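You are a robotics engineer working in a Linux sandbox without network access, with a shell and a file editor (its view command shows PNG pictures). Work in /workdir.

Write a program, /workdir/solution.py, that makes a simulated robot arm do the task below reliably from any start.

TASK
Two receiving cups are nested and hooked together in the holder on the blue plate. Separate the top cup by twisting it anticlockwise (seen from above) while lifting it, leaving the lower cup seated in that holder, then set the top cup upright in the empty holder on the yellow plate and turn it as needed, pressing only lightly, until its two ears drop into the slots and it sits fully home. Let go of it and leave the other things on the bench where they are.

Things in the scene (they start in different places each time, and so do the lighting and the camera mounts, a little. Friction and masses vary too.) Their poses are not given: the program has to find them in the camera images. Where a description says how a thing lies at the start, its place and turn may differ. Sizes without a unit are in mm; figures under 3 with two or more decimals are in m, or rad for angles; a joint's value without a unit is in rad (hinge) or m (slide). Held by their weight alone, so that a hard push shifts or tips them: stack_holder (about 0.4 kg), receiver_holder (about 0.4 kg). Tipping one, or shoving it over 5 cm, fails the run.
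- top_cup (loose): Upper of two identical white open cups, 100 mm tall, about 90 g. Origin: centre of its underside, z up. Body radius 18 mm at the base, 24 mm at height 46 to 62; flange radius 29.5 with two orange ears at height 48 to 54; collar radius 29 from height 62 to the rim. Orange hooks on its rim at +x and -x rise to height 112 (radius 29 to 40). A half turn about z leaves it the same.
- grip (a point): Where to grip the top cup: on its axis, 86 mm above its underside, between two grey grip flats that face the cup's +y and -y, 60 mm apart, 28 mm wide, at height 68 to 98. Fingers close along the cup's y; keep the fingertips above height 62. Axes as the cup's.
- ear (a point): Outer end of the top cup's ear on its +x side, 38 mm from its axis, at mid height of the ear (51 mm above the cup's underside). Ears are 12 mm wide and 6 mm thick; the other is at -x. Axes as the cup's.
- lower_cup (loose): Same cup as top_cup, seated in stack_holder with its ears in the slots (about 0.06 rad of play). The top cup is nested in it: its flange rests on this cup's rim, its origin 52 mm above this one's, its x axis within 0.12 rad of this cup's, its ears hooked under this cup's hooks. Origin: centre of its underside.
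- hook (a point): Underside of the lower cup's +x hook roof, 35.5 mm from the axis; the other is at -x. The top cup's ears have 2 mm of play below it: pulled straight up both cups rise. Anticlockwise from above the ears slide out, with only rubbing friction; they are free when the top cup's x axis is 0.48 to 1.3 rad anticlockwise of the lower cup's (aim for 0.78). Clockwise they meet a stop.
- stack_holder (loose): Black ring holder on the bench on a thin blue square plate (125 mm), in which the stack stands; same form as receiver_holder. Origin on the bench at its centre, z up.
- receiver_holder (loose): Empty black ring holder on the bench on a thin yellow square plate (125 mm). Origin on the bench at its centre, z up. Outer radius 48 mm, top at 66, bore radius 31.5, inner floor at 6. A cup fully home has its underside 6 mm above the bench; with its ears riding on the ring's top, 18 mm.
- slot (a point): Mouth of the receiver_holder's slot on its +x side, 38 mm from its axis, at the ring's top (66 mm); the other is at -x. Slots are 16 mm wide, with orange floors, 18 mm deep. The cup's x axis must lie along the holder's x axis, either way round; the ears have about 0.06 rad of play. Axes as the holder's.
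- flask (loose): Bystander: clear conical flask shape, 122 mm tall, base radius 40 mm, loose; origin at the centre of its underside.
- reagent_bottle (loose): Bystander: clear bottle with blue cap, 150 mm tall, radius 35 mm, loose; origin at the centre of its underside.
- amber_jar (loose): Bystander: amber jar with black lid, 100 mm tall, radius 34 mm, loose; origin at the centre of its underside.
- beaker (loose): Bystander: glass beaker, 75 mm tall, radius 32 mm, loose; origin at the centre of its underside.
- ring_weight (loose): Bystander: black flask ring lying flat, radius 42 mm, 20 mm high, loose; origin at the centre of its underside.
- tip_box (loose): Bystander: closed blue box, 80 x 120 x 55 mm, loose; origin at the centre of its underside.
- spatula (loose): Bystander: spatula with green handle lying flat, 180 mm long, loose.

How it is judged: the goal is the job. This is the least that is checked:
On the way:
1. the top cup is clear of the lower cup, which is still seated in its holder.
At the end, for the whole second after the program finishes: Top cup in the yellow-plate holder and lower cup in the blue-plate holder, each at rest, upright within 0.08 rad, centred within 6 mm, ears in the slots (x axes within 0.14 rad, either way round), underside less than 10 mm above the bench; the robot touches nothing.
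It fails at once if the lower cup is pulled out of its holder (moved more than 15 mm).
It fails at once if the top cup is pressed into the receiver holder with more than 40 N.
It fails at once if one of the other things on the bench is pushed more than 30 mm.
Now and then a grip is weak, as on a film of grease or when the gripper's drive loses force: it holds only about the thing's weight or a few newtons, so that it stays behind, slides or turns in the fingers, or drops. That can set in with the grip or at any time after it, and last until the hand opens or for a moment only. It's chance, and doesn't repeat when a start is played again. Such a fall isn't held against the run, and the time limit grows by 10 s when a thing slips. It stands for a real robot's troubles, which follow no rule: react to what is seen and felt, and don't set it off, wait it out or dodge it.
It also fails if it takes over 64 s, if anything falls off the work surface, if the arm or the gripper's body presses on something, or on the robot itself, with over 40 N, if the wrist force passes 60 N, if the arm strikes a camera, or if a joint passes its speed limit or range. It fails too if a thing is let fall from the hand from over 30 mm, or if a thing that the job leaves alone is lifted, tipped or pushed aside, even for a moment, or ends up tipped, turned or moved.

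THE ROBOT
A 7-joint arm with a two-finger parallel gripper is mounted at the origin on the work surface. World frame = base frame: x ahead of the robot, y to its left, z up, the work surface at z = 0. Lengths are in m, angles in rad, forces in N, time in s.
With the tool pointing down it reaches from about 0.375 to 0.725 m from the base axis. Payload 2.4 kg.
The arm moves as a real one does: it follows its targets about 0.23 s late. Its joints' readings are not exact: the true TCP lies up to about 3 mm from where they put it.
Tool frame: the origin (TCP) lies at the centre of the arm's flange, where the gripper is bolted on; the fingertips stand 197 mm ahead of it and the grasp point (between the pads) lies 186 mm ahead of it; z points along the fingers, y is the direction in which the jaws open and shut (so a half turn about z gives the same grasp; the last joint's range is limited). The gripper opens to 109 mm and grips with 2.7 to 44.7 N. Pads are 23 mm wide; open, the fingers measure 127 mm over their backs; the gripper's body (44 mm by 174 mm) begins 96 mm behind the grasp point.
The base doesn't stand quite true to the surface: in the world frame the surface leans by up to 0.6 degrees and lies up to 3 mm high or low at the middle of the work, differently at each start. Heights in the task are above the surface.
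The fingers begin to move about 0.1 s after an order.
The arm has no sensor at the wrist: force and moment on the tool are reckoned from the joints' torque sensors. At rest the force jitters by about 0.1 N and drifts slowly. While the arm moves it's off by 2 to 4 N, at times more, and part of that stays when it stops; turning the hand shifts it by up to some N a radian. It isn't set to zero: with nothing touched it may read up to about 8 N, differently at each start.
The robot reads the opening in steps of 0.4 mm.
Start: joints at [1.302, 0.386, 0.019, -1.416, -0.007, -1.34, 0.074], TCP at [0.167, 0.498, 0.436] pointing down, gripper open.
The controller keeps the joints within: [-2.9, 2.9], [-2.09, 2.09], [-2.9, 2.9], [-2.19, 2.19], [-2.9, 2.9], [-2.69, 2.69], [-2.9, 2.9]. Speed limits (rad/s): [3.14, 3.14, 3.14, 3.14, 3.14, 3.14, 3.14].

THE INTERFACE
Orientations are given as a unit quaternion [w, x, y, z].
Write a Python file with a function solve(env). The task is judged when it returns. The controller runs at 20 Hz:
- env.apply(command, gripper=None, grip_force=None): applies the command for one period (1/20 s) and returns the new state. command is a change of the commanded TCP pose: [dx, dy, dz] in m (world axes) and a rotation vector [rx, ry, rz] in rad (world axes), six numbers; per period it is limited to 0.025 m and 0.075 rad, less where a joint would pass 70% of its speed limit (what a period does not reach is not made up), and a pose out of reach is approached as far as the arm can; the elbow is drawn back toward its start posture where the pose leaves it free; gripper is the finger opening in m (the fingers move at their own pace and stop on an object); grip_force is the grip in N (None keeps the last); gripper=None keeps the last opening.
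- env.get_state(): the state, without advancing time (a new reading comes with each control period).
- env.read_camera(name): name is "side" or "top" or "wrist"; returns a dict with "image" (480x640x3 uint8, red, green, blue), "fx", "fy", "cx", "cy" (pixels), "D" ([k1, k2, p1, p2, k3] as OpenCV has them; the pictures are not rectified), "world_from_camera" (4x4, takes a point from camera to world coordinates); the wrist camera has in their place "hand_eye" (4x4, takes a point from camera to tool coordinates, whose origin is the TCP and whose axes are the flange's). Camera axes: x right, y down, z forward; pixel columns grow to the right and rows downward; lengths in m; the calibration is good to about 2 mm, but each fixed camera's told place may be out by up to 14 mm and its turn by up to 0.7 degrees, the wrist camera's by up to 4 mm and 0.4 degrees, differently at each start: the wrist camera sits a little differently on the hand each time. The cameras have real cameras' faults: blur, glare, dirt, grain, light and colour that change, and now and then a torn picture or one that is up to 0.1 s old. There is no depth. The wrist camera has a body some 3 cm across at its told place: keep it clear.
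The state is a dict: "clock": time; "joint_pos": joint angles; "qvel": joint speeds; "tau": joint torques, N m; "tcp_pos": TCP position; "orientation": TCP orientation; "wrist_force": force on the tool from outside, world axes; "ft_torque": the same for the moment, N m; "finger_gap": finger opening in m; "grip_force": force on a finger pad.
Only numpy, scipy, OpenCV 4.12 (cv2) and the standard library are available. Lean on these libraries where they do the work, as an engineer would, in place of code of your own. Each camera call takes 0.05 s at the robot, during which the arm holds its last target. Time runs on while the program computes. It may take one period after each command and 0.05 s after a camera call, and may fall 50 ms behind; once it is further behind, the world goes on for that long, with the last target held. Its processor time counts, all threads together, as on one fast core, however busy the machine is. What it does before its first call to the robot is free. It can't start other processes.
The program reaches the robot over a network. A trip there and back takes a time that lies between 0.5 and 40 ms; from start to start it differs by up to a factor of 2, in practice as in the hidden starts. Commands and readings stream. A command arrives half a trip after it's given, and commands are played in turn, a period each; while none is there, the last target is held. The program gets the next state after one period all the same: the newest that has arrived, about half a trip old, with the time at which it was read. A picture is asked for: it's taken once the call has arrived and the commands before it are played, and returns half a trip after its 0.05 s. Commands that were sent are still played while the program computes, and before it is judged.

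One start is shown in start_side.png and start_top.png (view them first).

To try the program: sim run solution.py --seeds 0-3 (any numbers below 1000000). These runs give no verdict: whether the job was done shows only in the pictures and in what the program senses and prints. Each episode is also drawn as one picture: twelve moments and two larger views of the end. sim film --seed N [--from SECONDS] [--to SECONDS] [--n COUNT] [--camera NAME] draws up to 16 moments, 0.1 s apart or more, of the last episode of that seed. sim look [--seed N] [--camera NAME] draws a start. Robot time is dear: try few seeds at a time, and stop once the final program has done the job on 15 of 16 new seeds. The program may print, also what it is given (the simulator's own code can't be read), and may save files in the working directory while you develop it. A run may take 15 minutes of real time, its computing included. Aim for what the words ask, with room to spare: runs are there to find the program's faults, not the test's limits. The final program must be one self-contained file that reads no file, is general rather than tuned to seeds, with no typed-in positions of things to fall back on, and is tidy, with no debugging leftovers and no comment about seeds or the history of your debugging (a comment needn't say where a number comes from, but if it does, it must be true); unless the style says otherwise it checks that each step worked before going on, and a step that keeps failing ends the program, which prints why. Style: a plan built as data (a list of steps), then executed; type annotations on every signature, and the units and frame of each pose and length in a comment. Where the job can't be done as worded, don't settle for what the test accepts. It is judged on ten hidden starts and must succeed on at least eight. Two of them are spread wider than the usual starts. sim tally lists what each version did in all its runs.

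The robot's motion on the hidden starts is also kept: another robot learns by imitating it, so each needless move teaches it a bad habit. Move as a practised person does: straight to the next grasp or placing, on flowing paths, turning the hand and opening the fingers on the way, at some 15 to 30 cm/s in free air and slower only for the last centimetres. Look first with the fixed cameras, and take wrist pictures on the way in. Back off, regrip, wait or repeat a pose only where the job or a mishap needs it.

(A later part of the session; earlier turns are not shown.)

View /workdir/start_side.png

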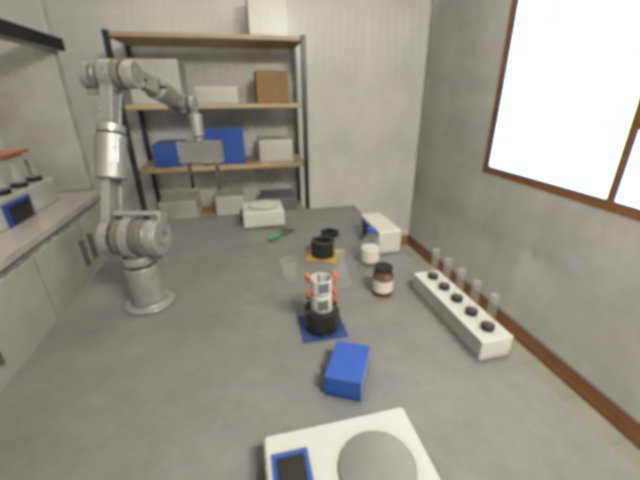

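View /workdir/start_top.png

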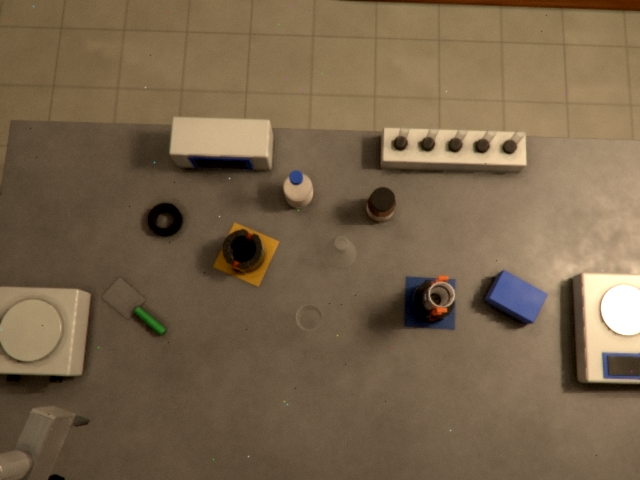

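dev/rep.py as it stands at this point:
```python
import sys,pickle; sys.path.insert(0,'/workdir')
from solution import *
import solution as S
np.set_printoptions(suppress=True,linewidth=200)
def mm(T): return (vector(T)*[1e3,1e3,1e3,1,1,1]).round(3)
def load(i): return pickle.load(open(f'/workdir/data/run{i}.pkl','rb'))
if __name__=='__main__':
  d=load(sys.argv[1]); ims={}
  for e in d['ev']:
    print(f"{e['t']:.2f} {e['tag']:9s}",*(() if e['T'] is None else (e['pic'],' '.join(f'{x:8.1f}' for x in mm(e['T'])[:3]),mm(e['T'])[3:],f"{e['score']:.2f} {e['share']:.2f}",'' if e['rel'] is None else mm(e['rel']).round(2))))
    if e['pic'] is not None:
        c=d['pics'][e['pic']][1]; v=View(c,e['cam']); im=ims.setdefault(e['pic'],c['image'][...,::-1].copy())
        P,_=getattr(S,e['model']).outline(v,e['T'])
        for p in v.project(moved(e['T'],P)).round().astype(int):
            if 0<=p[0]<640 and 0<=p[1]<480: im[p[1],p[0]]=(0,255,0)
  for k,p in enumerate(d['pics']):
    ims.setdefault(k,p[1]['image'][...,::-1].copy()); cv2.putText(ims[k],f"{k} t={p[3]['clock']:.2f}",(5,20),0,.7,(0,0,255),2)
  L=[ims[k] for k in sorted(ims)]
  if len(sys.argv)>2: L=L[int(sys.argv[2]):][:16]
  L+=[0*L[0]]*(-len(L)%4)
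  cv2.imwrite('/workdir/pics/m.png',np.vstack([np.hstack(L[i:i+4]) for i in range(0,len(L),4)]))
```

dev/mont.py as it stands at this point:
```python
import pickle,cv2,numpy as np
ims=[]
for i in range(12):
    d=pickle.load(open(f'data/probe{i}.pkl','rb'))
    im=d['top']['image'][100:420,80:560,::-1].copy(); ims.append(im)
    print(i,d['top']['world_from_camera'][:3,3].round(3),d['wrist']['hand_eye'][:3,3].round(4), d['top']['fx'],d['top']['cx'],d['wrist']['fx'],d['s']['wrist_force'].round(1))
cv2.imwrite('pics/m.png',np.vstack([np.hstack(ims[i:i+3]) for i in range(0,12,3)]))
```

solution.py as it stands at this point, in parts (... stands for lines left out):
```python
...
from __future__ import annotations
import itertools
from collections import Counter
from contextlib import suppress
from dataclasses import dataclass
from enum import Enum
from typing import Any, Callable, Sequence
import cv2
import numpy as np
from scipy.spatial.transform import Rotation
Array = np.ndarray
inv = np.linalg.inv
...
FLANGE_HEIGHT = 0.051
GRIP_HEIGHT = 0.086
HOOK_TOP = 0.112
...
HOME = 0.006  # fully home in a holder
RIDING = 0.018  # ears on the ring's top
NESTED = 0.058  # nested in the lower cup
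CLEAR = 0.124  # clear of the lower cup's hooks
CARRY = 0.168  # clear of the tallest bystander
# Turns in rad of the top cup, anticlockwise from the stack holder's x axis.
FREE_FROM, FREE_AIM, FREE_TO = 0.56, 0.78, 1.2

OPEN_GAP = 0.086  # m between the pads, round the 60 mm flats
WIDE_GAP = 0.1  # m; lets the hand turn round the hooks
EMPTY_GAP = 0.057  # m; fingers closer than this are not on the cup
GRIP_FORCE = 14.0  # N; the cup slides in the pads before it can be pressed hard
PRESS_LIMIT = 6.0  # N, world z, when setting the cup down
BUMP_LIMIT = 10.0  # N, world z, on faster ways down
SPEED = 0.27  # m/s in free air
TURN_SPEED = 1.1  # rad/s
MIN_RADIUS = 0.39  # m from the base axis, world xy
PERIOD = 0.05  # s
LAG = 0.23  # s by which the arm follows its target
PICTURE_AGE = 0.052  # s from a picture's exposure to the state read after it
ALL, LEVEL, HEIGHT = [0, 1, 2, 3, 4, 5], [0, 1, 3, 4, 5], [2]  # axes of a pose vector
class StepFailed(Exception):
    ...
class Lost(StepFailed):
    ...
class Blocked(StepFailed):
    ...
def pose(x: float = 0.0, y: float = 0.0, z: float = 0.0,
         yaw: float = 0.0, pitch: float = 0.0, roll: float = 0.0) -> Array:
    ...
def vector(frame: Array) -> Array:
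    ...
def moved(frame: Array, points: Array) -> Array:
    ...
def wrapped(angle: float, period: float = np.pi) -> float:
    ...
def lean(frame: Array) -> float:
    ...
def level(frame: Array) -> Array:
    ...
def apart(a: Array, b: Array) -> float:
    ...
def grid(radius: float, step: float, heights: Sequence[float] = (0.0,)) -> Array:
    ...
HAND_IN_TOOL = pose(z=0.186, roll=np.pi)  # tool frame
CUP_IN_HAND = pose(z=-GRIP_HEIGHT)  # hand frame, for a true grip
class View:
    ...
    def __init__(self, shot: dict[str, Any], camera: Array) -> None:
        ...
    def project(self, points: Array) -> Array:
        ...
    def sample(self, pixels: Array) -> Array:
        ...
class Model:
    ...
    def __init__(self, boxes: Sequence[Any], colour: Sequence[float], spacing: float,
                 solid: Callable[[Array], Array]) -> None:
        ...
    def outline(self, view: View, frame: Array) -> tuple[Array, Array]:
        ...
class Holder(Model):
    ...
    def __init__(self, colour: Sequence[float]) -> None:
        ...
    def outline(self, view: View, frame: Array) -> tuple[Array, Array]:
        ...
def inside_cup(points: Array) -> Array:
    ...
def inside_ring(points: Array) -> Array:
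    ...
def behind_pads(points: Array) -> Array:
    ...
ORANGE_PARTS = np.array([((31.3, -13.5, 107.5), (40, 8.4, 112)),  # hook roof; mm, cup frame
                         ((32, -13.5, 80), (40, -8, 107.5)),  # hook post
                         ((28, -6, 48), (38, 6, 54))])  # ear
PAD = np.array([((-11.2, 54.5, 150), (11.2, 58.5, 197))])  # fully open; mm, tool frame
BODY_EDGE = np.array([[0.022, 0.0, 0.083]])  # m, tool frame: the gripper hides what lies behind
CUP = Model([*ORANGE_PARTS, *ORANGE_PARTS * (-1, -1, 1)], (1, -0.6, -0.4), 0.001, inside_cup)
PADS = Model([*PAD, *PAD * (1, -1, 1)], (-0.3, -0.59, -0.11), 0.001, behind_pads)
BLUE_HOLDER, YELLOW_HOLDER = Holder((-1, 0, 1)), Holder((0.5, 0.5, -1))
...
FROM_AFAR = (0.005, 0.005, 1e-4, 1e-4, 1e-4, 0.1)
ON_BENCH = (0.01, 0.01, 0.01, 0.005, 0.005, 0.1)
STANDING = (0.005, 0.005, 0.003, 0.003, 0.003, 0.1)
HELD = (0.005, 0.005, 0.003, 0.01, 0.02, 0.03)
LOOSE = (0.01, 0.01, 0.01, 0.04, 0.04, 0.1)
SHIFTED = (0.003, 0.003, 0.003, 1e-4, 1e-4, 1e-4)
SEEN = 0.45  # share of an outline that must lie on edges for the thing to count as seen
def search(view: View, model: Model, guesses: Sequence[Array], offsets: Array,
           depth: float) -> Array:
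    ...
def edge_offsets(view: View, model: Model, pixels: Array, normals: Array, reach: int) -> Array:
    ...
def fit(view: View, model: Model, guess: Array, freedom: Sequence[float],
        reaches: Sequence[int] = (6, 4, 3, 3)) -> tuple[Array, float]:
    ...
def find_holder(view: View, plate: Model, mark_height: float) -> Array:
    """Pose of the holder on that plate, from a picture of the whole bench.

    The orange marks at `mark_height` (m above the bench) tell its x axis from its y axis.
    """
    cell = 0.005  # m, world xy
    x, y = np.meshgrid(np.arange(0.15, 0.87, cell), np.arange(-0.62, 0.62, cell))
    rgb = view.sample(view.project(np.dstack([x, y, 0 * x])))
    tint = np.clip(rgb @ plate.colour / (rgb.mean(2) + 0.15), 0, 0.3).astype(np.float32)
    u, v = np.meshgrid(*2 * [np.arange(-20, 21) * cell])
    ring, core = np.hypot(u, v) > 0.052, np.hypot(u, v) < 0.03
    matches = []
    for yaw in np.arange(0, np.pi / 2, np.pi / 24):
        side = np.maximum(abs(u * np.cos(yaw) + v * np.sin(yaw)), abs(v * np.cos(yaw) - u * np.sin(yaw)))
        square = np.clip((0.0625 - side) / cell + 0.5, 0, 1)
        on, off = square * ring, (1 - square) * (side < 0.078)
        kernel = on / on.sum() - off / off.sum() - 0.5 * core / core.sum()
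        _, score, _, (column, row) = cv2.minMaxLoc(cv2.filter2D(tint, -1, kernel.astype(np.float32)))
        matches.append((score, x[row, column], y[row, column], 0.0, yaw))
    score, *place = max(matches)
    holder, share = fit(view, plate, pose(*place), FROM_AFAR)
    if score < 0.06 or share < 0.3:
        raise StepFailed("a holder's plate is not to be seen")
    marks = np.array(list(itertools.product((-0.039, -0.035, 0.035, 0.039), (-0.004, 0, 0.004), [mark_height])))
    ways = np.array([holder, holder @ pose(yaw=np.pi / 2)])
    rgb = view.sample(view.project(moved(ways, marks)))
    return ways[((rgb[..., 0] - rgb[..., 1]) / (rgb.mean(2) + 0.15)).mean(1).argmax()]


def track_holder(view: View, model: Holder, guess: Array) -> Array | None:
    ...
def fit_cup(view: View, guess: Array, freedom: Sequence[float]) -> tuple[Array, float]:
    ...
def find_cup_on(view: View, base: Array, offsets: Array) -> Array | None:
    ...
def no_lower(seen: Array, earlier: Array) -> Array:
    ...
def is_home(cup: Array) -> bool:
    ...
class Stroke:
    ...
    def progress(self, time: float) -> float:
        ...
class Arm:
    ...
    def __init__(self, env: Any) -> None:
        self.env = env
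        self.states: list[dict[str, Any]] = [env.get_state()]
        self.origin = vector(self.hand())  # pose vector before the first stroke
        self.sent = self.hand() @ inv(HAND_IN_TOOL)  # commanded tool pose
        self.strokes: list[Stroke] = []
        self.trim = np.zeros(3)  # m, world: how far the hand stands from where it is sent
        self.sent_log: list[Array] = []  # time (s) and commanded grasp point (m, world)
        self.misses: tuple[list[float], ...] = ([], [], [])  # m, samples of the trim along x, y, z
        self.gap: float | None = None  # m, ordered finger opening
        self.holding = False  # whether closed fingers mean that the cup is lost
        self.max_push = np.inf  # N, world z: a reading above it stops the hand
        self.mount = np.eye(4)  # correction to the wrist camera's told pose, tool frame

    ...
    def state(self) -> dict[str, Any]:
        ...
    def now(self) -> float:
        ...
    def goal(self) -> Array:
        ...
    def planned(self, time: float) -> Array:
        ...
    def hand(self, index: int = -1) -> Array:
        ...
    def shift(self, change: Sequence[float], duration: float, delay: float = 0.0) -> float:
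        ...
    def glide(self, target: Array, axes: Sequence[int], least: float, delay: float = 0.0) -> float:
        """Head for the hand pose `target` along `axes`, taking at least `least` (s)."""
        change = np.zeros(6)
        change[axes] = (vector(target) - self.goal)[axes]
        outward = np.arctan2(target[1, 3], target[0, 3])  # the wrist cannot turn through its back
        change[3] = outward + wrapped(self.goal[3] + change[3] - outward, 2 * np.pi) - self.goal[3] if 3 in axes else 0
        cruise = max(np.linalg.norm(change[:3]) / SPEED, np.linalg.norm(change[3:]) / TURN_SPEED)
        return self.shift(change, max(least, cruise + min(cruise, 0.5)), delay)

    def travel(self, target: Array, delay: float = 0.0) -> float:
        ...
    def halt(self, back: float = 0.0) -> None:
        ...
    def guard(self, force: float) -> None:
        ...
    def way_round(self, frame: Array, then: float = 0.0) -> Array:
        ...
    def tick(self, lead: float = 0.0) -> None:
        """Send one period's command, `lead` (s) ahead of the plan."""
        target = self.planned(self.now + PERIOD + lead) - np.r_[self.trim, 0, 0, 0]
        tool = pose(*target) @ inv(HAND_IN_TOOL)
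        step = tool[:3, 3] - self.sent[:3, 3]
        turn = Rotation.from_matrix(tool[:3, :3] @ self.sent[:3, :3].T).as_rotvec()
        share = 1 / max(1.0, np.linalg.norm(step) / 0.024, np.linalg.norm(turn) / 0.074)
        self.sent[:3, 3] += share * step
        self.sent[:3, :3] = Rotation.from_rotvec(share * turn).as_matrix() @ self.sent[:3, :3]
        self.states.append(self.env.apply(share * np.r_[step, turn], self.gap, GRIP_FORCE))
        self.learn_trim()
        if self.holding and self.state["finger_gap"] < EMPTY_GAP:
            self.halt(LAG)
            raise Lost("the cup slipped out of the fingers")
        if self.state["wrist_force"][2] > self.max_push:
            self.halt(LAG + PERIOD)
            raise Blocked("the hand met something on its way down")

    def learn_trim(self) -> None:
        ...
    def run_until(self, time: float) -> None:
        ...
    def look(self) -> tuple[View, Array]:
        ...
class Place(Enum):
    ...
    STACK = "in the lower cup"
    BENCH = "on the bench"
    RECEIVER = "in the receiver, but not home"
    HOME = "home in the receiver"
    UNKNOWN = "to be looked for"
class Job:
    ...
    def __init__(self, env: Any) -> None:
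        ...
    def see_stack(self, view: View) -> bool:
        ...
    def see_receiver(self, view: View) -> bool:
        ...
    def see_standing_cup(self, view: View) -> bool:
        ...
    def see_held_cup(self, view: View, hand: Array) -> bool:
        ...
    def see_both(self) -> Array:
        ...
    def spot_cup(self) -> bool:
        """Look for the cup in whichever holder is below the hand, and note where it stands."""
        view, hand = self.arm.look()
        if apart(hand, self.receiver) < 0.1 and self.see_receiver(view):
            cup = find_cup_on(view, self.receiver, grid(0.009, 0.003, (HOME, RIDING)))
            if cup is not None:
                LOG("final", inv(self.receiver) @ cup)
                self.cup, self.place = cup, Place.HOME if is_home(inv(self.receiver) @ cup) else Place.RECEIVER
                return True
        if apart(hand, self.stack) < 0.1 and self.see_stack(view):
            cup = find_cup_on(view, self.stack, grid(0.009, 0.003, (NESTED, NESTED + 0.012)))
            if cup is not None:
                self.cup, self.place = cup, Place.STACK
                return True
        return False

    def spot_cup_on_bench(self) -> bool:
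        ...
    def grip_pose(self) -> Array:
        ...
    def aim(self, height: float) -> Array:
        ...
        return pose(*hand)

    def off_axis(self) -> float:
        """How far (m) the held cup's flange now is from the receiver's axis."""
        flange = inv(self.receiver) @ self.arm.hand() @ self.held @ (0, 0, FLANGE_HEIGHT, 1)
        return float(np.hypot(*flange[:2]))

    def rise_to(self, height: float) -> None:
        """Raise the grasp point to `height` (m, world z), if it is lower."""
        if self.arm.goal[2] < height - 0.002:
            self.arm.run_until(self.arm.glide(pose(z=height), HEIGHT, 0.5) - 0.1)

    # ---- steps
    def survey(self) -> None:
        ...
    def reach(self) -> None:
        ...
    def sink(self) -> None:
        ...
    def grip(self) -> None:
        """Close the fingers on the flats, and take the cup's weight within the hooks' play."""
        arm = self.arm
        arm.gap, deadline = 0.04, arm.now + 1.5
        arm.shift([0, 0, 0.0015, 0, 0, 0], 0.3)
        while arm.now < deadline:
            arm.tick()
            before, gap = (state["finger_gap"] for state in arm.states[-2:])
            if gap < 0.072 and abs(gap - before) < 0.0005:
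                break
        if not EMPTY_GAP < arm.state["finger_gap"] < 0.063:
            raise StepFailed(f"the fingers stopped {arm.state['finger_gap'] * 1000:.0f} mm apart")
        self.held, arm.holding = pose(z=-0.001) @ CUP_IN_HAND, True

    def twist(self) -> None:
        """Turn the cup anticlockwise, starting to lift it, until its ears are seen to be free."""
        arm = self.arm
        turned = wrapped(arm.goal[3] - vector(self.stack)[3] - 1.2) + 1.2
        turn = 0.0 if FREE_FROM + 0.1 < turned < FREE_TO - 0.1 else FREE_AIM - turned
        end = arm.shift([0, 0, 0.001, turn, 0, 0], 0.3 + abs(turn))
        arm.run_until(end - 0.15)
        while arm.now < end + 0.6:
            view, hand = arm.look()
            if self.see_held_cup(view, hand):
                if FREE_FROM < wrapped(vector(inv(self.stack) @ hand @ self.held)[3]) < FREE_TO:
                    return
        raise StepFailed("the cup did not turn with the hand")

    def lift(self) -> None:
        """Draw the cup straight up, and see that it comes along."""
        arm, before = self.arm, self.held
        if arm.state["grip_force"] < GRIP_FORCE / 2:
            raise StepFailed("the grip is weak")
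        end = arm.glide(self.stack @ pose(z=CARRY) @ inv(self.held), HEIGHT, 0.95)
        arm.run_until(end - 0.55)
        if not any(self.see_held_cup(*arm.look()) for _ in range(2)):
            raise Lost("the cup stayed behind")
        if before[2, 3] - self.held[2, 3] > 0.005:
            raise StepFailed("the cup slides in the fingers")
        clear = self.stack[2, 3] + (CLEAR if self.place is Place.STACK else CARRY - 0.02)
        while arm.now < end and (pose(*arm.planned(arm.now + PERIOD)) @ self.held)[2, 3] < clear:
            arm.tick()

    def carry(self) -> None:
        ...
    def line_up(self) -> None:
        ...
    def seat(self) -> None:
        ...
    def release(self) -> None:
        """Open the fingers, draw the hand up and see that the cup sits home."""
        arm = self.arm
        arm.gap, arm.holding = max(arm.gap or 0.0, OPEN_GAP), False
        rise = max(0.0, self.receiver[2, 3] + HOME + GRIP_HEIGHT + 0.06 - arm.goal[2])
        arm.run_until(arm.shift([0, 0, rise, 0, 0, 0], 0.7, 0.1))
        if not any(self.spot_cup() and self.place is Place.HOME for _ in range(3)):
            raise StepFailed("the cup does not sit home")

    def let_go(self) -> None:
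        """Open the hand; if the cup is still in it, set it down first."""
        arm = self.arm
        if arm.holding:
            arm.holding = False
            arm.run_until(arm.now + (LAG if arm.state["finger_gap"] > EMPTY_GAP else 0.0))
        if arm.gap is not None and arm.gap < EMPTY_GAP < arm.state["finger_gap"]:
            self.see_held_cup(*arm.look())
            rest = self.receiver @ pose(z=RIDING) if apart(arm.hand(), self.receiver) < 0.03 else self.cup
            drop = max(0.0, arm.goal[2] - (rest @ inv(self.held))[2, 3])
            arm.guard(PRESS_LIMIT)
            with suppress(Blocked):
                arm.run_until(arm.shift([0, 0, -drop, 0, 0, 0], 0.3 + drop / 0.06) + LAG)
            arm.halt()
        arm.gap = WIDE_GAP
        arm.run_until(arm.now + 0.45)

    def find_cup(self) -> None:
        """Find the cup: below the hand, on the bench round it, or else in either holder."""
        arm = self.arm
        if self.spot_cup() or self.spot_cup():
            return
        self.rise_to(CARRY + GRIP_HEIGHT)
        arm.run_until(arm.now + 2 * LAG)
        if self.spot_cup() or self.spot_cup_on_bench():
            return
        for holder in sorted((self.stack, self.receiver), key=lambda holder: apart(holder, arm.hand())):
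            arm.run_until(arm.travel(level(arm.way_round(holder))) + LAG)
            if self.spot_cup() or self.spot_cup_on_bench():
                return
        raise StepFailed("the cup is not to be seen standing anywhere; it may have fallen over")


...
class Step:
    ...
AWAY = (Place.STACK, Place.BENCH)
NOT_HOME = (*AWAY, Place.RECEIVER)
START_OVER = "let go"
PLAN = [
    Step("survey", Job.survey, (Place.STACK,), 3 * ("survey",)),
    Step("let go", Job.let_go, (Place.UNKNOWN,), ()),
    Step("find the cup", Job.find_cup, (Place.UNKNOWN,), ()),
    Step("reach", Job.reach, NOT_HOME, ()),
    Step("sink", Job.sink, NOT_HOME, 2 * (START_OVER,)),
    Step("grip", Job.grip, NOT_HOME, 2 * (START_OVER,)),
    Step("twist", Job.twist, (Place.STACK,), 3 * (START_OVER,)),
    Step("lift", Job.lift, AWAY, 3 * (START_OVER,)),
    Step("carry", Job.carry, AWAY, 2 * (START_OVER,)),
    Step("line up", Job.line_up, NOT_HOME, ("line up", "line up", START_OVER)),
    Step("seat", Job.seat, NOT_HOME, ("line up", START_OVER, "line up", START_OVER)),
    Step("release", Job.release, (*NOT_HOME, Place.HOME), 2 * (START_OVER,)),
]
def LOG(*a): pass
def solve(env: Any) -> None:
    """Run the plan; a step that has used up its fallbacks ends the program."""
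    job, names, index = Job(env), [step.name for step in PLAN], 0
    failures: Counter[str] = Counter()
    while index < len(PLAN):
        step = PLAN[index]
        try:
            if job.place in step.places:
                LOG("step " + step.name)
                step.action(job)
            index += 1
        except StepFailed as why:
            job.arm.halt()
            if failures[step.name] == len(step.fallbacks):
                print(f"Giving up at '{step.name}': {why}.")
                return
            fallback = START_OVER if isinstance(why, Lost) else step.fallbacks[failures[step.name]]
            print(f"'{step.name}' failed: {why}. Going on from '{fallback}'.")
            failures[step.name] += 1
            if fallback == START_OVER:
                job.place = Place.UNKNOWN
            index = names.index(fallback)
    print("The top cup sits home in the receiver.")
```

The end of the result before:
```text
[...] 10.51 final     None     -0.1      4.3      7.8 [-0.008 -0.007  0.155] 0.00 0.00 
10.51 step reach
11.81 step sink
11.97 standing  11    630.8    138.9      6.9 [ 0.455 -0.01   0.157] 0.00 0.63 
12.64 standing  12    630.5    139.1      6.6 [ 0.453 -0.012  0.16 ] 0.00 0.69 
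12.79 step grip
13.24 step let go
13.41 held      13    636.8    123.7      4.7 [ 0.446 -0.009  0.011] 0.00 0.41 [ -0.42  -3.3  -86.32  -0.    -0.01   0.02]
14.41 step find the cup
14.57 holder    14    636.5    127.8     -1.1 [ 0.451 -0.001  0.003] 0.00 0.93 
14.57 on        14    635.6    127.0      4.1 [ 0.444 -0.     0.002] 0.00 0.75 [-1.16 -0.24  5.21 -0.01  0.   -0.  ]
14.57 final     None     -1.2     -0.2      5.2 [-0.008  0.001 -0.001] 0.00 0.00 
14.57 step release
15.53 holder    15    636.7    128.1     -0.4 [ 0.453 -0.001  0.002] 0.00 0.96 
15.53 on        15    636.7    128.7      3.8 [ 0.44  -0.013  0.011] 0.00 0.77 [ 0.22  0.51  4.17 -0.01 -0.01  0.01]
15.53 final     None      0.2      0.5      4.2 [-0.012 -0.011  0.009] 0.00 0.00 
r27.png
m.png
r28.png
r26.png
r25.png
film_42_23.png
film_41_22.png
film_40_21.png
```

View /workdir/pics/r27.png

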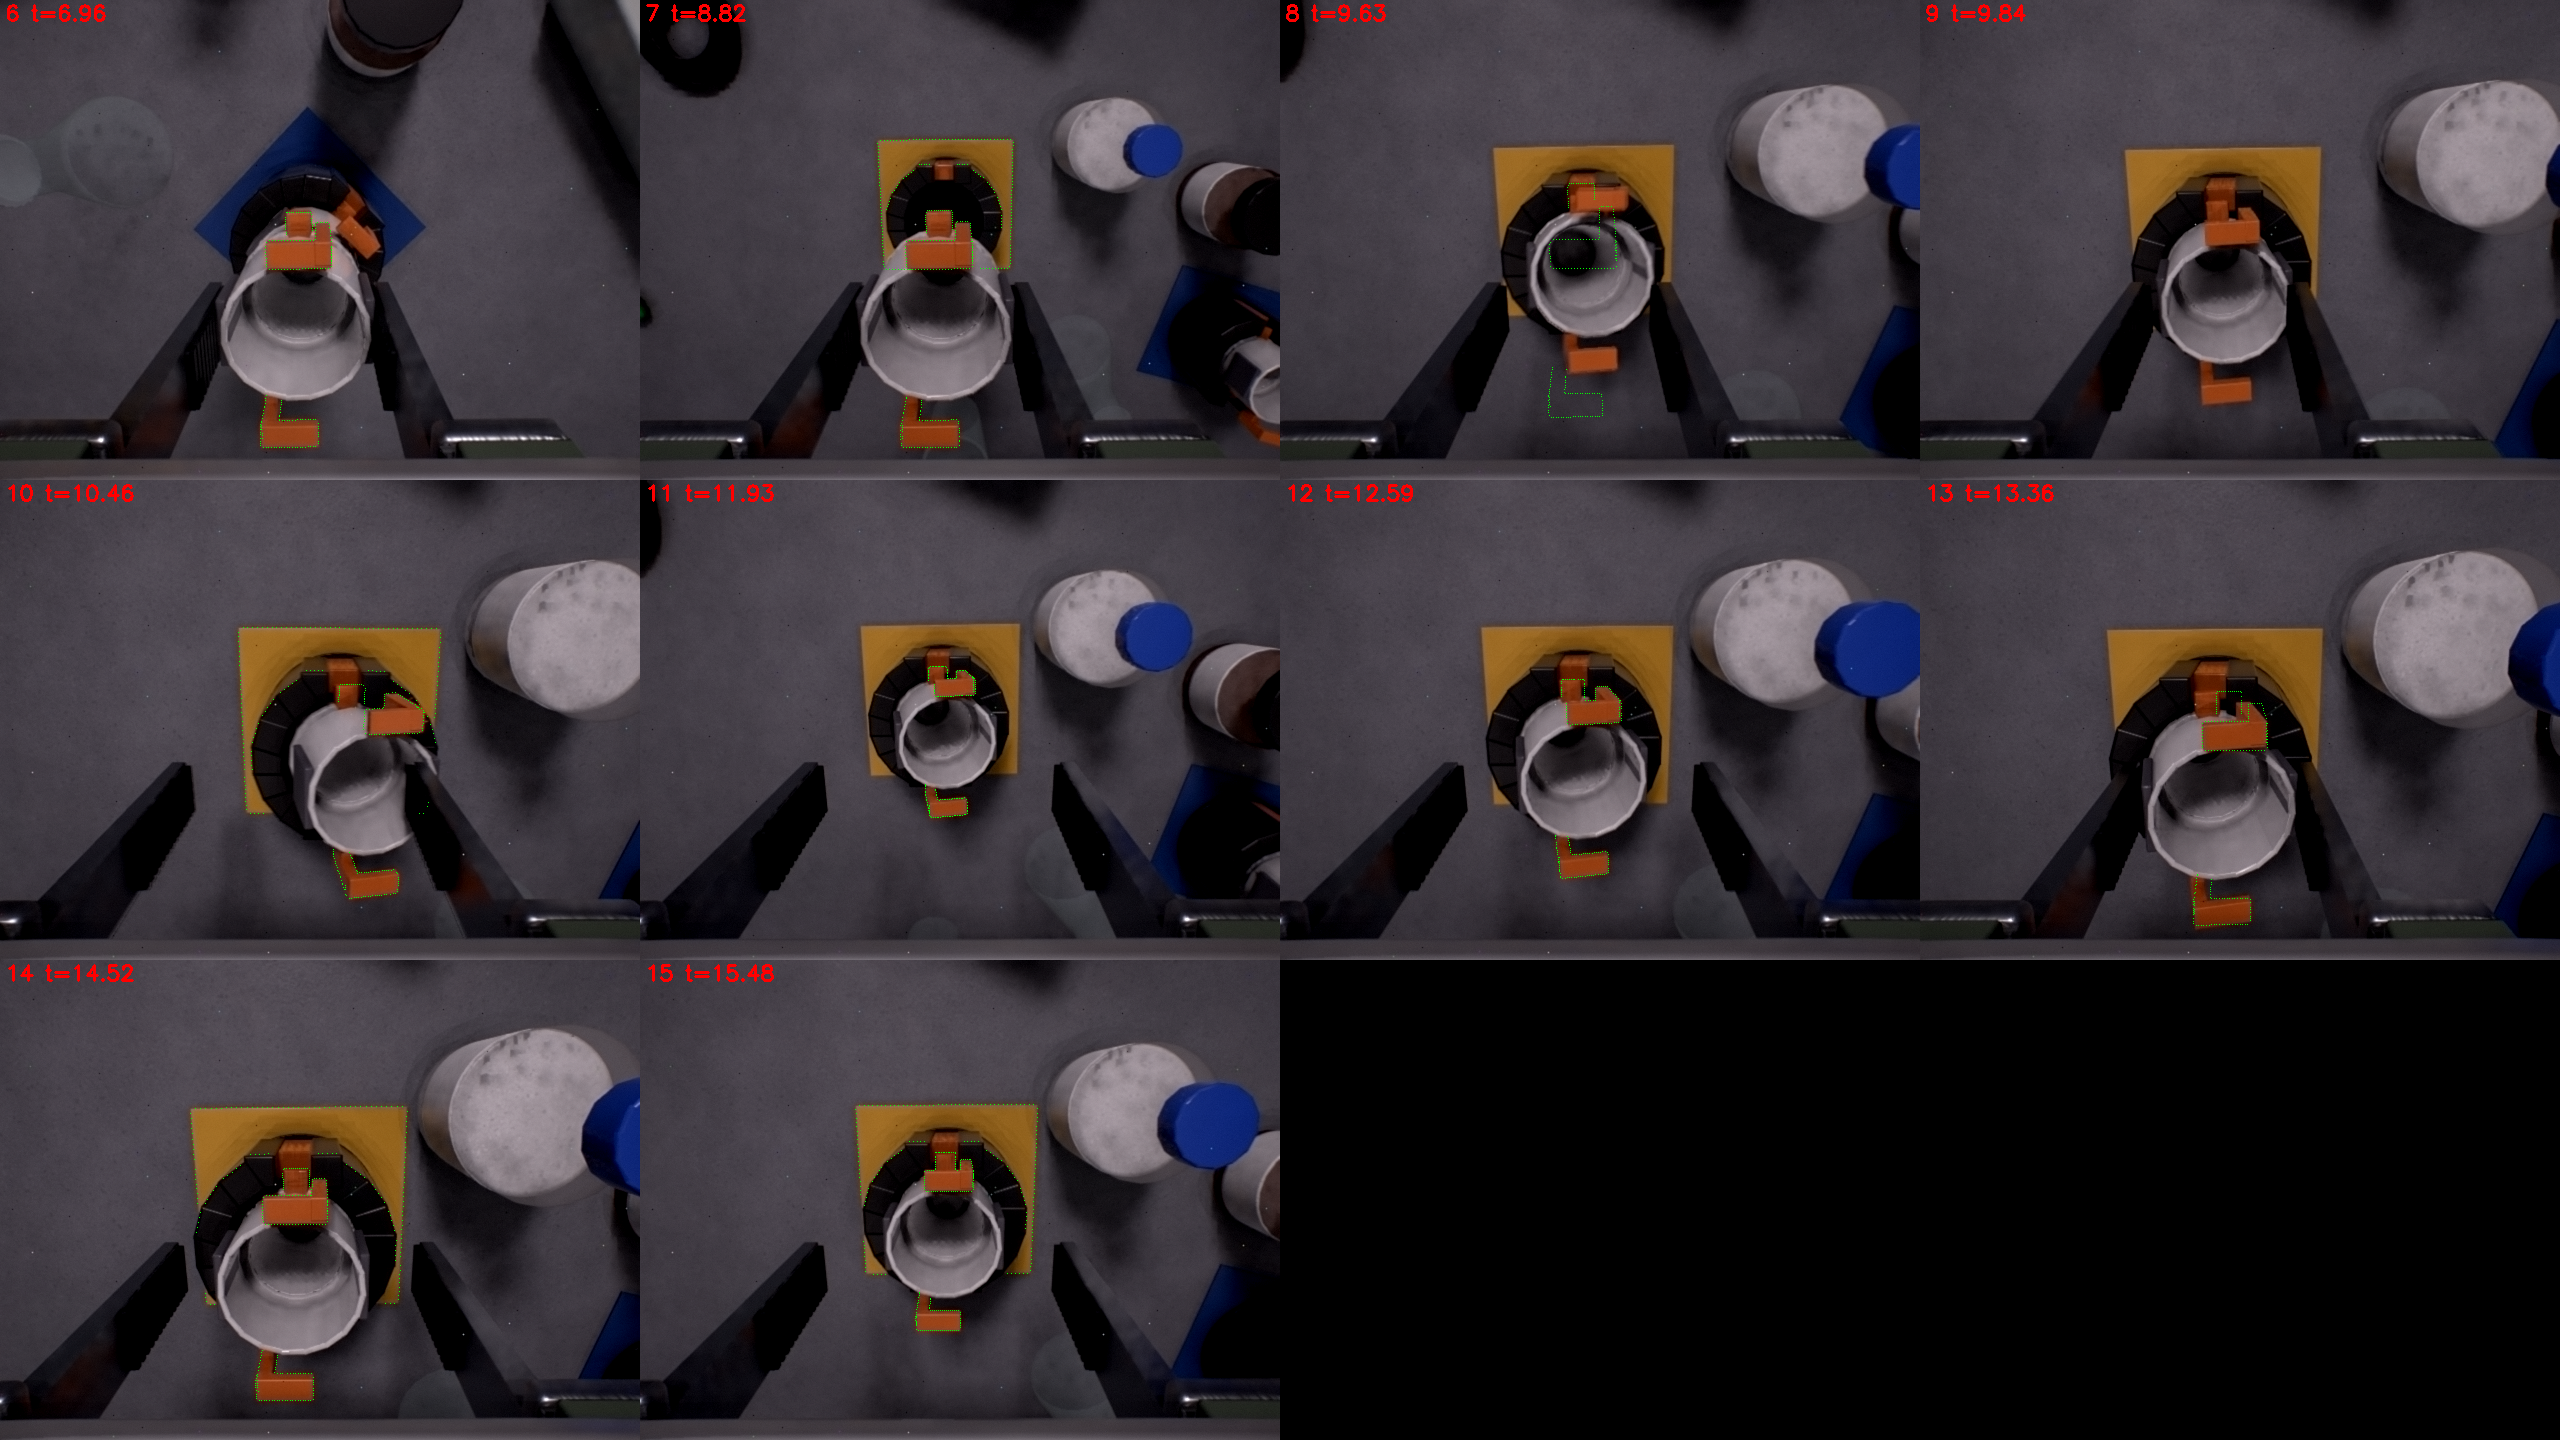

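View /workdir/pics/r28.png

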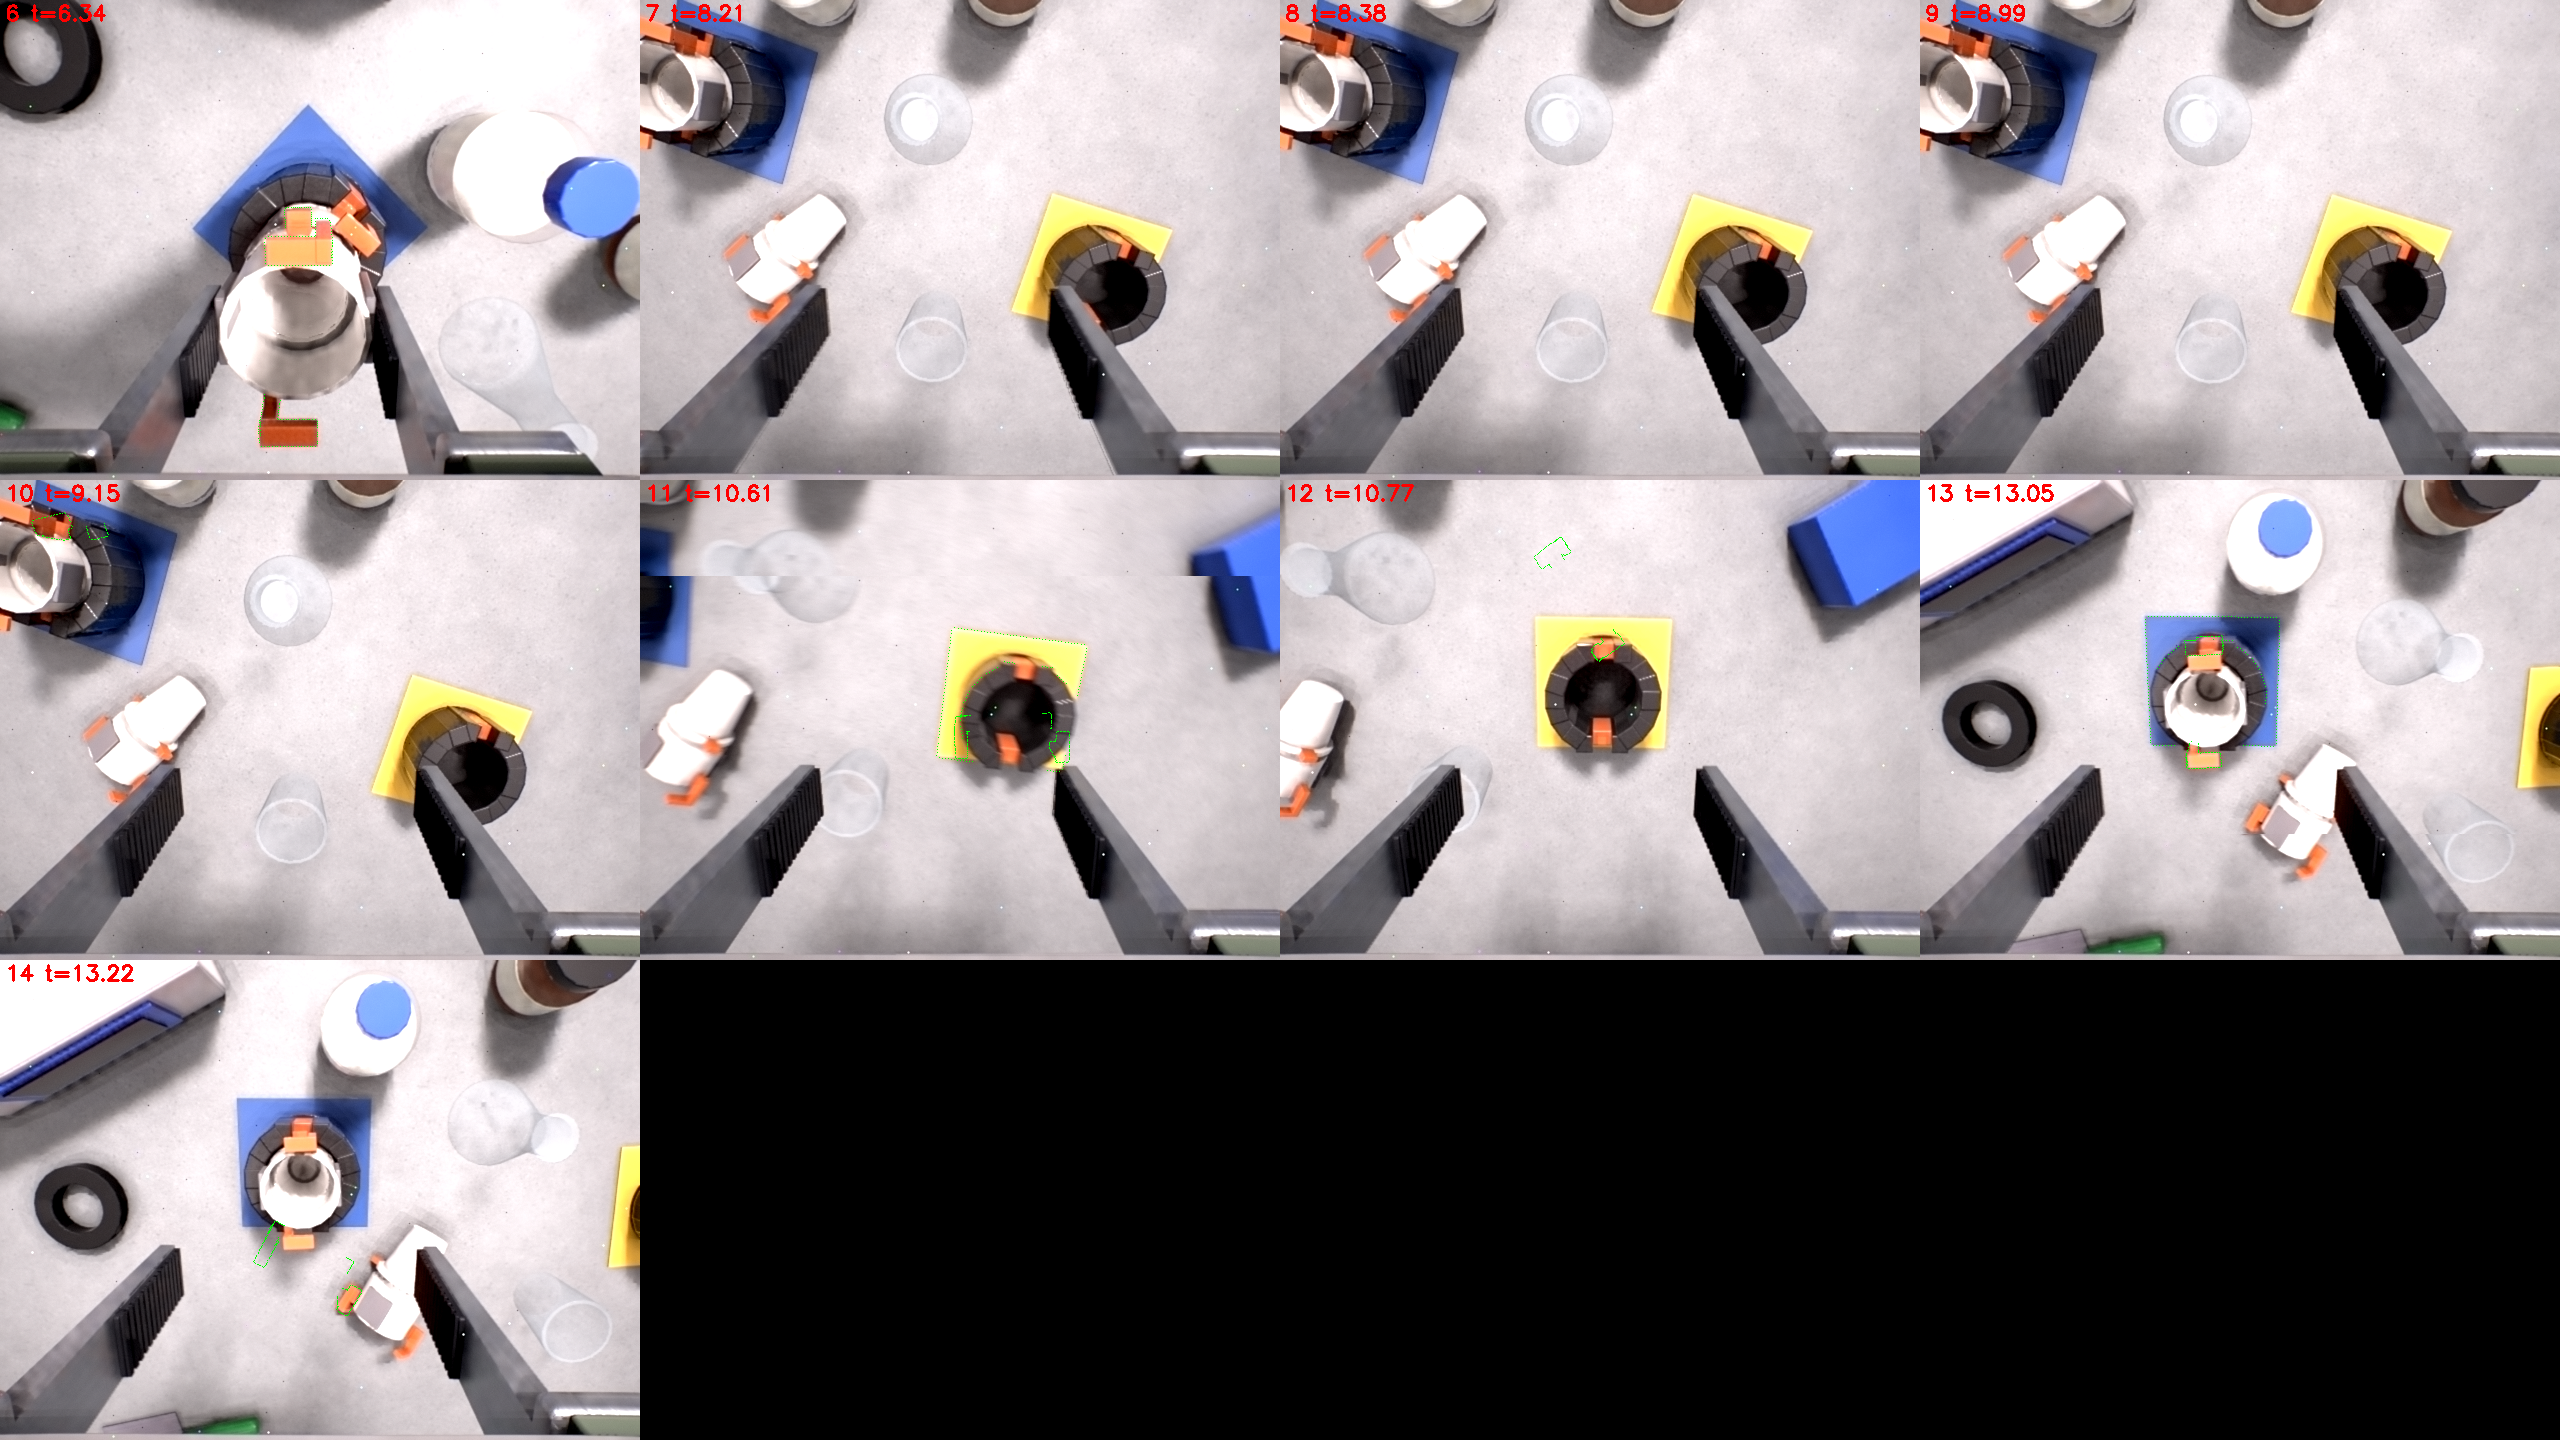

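```bash
cd /workdir; python3 - <<'E'
s=open('solution.py').read()
def rep(a,b):
    global s
    assert s.count(a)==1,(s.count(a),a); s=s.replace(a,b)
a=s.index("    def let_go("); b=s.index("    def find_cup(self")
s=s[:a]+'''    def let_go(self) -> None:
        """Open the hand: after setting the cup down if it is in it, else well clear of its rim."""
        arm = self.arm
        arm.holding = False
        if arm.gap == SHUT_GAP and arm.state["finger_gap"] > EMPTY_GAP:
            self.see_held_cup(*arm.look())
            rest = self.receiver @ pose(z=RIDING) if apart(arm.hand(), self.receiver) < 0.03 else self.cup
            drop = max(0.0, arm.goal[2] - (rest @ inv(self.held))[2, 3])
            arm.guard(PRESS_LIMIT)
            with suppress(Blocked):
                end = arm.shift([0, 0, -drop, 0, 0, 0], 0.3 + drop / 0.08) + LAG
                while arm.now < end and arm.state["finger_gap"] > EMPTY_GAP:
                    arm.tick()
            arm.halt(LAG)
        if arm.state["finger_gap"] < EMPTY_GAP:
            self.rise_to(min(arm.goal[2] + 0.04, CARRY + GRIP_HEIGHT))
        arm.gap = WIDE_GAP
        arm.run_until(arm.now + 0.45)

'''+s[b:]
rep("arm.gap, deadline = 0.04, arm.now + 1.5","arm.gap, deadline = SHUT_GAP, arm.now + 1.5\n        self.held = pose(z=-0.001) @ CUP_IN_HAND")
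rep("        self.held, arm.holding = pose(z=-0.001) @ CUP_IN_HAND, True\n","        arm.holding = True\n")
rep("EMPTY_GAP = 0.057","SHUT_GAP = 0.05  # m, ordered when gripping\nEMPTY_GAP = 0.057")
rep('''            self.halt(LAG)
            raise Lost''','''            raise Lost''')
rep("            job.arm.halt()\n","            job.arm.halt(LAG)\n")
rep("self.gap: float | None = None  # m, ordered finger opening","self.gap: float = self.state[\"finger_gap\"]  # m, ordered finger opening")
rep("max(arm.gap or 0.0, OPEN_GAP)","max(arm.gap, OPEN_GAP)")
rep('''grid(0.009, 0.003, (NESTED, NESTED + 0.012)))
            if cup is not None:
''','''grid(0.009, 0.003, (HOME, NESTED, NESTED + 0.012)))
            if cup is not None and cup[2, 3] > self.stack[2, 3] + NESTED - 0.012:  # not the lower cup
''')
rep('''            if self.see_held_cup(view, hand):
                if FREE_FROM < wrapped(vector(inv(self.stack) @ hand @ self.held)[3]) < FREE_TO:
                    return
''','''            if self.see_held_cup(view, hand):
                stack = track_holder(view, BLUE_HOLDER, self.stack)  # it may have been turned along
                cup = inv(self.stack if stack is None else stack) @ hand @ self.held
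                if FREE_FROM < wrapped(vector(cup)[3]) < FREE_TO:
                    return
''')
rep('''        if arm.state["grip_force"] < GRIP_FORCE / 2:
            raise StepFailed("the grip is weak")
''','''        self.check_grip()
''')
rep('''        if before[2, 3] - self.held[2, 3] > 0.005:
            raise StepFailed("the cup slides in the fingers")
''','''        if before[2, 3] - self.held[2, 3] > 0.004:
            raise StepFailed("the cup slides in the fingers")
        self.check_grip()
''')
rep('''    def rise_to(''','''    def check_grip(self) -> None:
        """Fail the step if the fingers have lost their force."""
        if max(state["grip_force"] for state in self.arm.states[-2:]) < GRIP_FORCE / 2:
            raise StepFailed("the grip is weak")

    def rise_to(''')
rep('''        change = np.zeros(6)
        change[axes] = (vector(target) - self.goal)[axes]
        outward = np.arctan2(target[1, 3], target[0, 3])  # the wrist cannot turn through its back
        change[3] = outward + wrapped(self.goal[3] + change[3] - outward, 2 * np.pi) - self.goal[3] if 3 in axes else 0
''','''        end, change = vector(target), np.zeros(6)
        outward = np.arctan2(end[1], end[0])  # rad; the last joint's range is centred on it
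        end[3] = outward + wrapped(end[3] - outward, 2 * np.pi)
        change[axes] = (end - self.goal)[axes]
''')
open('solution.py','w').write(s)
E
cat > dev/t.py <<'E'
from rep import *
import inspect
src=inspect.getsource(S.find_holder).replace("matches.append(","maps.append(cv2.filter2D(tint, -1, kernel.astype(np.float32))); matches.append(").replace("matches = []","matches = []; maps=[]").replace("    return ways[","    M=np.max(maps,0); M[np.hypot(x-place[0],y-place[1])<.08]=0; print('   %.2f/%.2f share %.2f'%(score,M.max(),share),np.sort(((rgb[..., 0] - rgb[..., 1]) / (rgb.mean(2) + 0.15)).mean(1)).round(2),end='')\n    return ways[")
exec(src,S.__dict__)
shots=[pickle.load(open(f'data/probe{i}.pkl','rb'))['top'] for i in range(12)]+[load(i)['pics'][0][1] for i in range(22,29)]
for c in shots:
    v=View(c,c['world_from_camera']); S.find_holder(v,BLUE_HOLDER,.17); S.find_holder(v,YELLOW_HOLDER,.05); print()
for i in range(17,29):
    d=load(i); st=[e for e in d['ev'] if e['tag']=='holder'][2]['T']; e=[e for e in d['ev'] if e['tag']=='held'][0]
    v=View(d['pics'][e['pic']][1],e['cam']); S.LOG=lambda *a:print(i,mm(inv(st)@a[1]),round(a[3],2)); track_holder(v,BLUE_HOLDER,st)
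d=load(28); e=[e for e in d['ev'] if e['tag']=='holder' and e['pic']==13][0]; v=View(d['pics'][13][1],e['cam']); S.LOG=lambda *a:print(mm(a[6]),a[3])
find_cup_on(v,e['T'],grid(0.009, 0.003, (HOME, NESTED, NESTED + 0.012)))
for i in range(17,27):
    d=load(i); e=[e for e in d['ev'] if e['tag']=='holder'][1]; find_cup_on(View(d['pics'][e['pic']][1],e['cam']),e['T'],grid(0.009, 0.003, (HOME, NESTED, NESTED + 0.012)))
E
python3 dev/t.py
cat solution.py > dev/lim.py; cat >> dev/lim.py <<'E'
def solve(env):
    a=Arm(env); a.tick()
    for r,az,z,yaw in ((.70,.9,.26,2.),(.73,.9,.26,2.),(.75,.9,.26,2.),(.385,.6,.26,-1.2),(.36,.6,.26,-1.2)):
        T=pose(r*np.cos(az),r*np.sin(az),z,yaw); a.run_until(a.glide(T,ALL,.4)+.6); print(r,((vector(a.hand())-vector(T))*1e3).round(1),a.state['joint_pos'].round(2))
E
sim run dev/lim.py --seeds 0
```

```text
   0.19/0.05 share 0.94 [-0.02  0.57]   0.20/0.06 share 0.98 [0.05 0.89]
   0.14/0.05 share 0.75 [-0.    0.59]   0.17/0.06 share 0.93 [0.12 1.09]
   0.23/0.07 share 0.94 [-0.04  0.53]   0.17/0.07 share 0.95 [0.01 0.56]
   0.12/0.04 share 0.76 [0.   0.71]   0.16/0.06 share 0.81 [0.13 0.73]
   0.20/0.05 share 0.83 [-0.03  0.66]   0.20/0.06 share 0.88 [0.14 0.97]
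   0.18/0.08 share 0.77 [0.02 0.65]   0.16/0.06 share 0.93 [0.14 0.67]
   0.19/0.09 share 0.86 [-0.11  0.62]   0.19/0.06 share 0.88 [0.05 0.58]
   0.20/0.06 share 0.85 [-0.04  0.54]   0.16/0.06 share 0.89 [0.09 0.61]
   0.18/0.08 share 0.82 [0.08 0.73]   0.15/0.06 share 0.92 [0.21 1.01]
   0.17/0.06 share 0.84 [0.03 0.45]   0.21/0.06 share 0.98 [-0.01  0.54]
   0.16/0.07 share 0.84 [0.03 0.57]   0.17/0.06 share 0.96 [0.1  0.87]
   0.17/0.06 share 0.87 [-0.01  0.31]   0.23/0.07 share 0.85 [0.01 0.4 ]
   0.22/0.11 share 0.87 [0.08 0.52]   0.16/0.06 share 0.90 [0.14 0.66]
   0.19/0.05 share 0.80 [0.04 0.69]   0.21/0.07 share 0.76 [0.02 0.55]
   0.19/0.10 share 0.93 [0.02 0.59]   0.15/0.06 share 0.91 [0.03 0.69]
   0.13/0.04 share 0.84 [0.03 0.5 ]   0.21/0.06 share 0.97 [0.02 0.75]
   0.18/0.05 share 0.79 [0.07 0.58]   0.15/0.06 share 0.88 [0.14 0.95]
   0.18/0.08 share 0.79 [0.05 0.59]   0.15/0.05 share 0.96 [0.07 0.59]
   0.17/0.07 share 0.71 [0.07 0.65]   0.12/0.06 share 0.92 [0.36 0.87]
17 [-0.273  0.48  -0.346  0.001  0.003  0.002] 0.82
18 [-0.257  0.709  1.053  0.001 -0.     0.002] 0.88
19 [ 0.141  0.346 -0.23   0.009 -0.001  0.004] 0.81
20 [-0.069  0.355  8.063 -0.002 -0.    -0.004] 0.85
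21 [-0.751  0.296  0.256 -0.006  0.005  0.004] 0.85
22 [ 0.013  0.423  3.994 -0.002 -0.001  0.01 ] 0.86
23 [ 0.061 -0.111 -0.07   0.002  0.012  0.007] 0.81
24 [-0.294 -0.26   0.85  -0.    -0.004 -0.012] 0.9
25 [-0.033 -0.506 -0.939 -0.002 -0.001  0.003] 0.85
26 [-0.223 -0.281  0.097 -0.003  0.001  0.009] 0.83
27 [ 0.195  0.396  0.916  0.003  0.003 -0.013] 0.84
28 [-0.544  0.889 -0.654  0.001  0.007  0.001] 0.85
[-0.797 -1.679  3.707  0.019  0.036 -0.01 ] 0.5769230769230769
[-2.463 -0.262 61.406  0.09   0.021 -0.001] 0.7909604519774012
[-4.576 -3.212 65.277  0.011  0.021 -0.061] 0.5337423312883436
[-3.586  0.384 61.762  0.018  0.042 -0.003] 0.6781609195402298
[ 3.756  0.516 55.342  3.128  0.02  -0.002] 0.7065868263473054
[-4.665 -3.687 62.78   0.027  0.048 -0.056] 0.5632183908045977
[ 4.543  0.604 52.994 -0.005 -0.014 -0.023] 0.6121212121212121
[-3.236 -2.741 63.321  0.027  0.017 -0.01 ] 0.6815642458100558
[-2.894  1.213 57.598  0.001  0.02   0.002] 0.7076023391812866
[ 2.442  0.381 56.416  0.051 -0.036  0.02 ] 0.6951219512195121
[-4.398 -2.258 61.     0.008  0.024 -0.014] 0.7045454545454546
seed 0: ran (10.46 s)
  peaks (forces smoothed over 0.04 s; joint_speed as a share of its limit): {'wrist_N': 1.01, 'joint_speed': 0.4}
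  printed:
    0.7 [ 2.   0.1 -1.4 -0.5 -1.6 -4. ] [ 0.88  0.8   0.23 -0.66 -0.16 -1.69 -0.98]
    0.73 [ 0.8  1.  -1.3  1.4 -1.6 -3.9] [ 0.9   0.93  0.26 -0.38 -0.21 -1.83 -1.  ]
    0.75 [ 1.  -4.7 -4.9 -4.2 -1.5 -2.6] [ 0.87  1.01  0.67 -0.19 -0.61 -1.98 -1.  ]
    0.385 [-1.5 -4.4 -1.1 -0.3 -1.3 -2.7] [ 0.9   0.13 -0.24 -1.75  0.03 -1.27  1.85]
    0.36 [-1.6 -3.8 -1.2  1.5 -1.3 -2.5] [ 0.88  0.06 -0.19 -1.82  0.01 -1.27  1.88]
seed 0 drawn, picture: /workdir/pics/film_43_0.png
1 run
```

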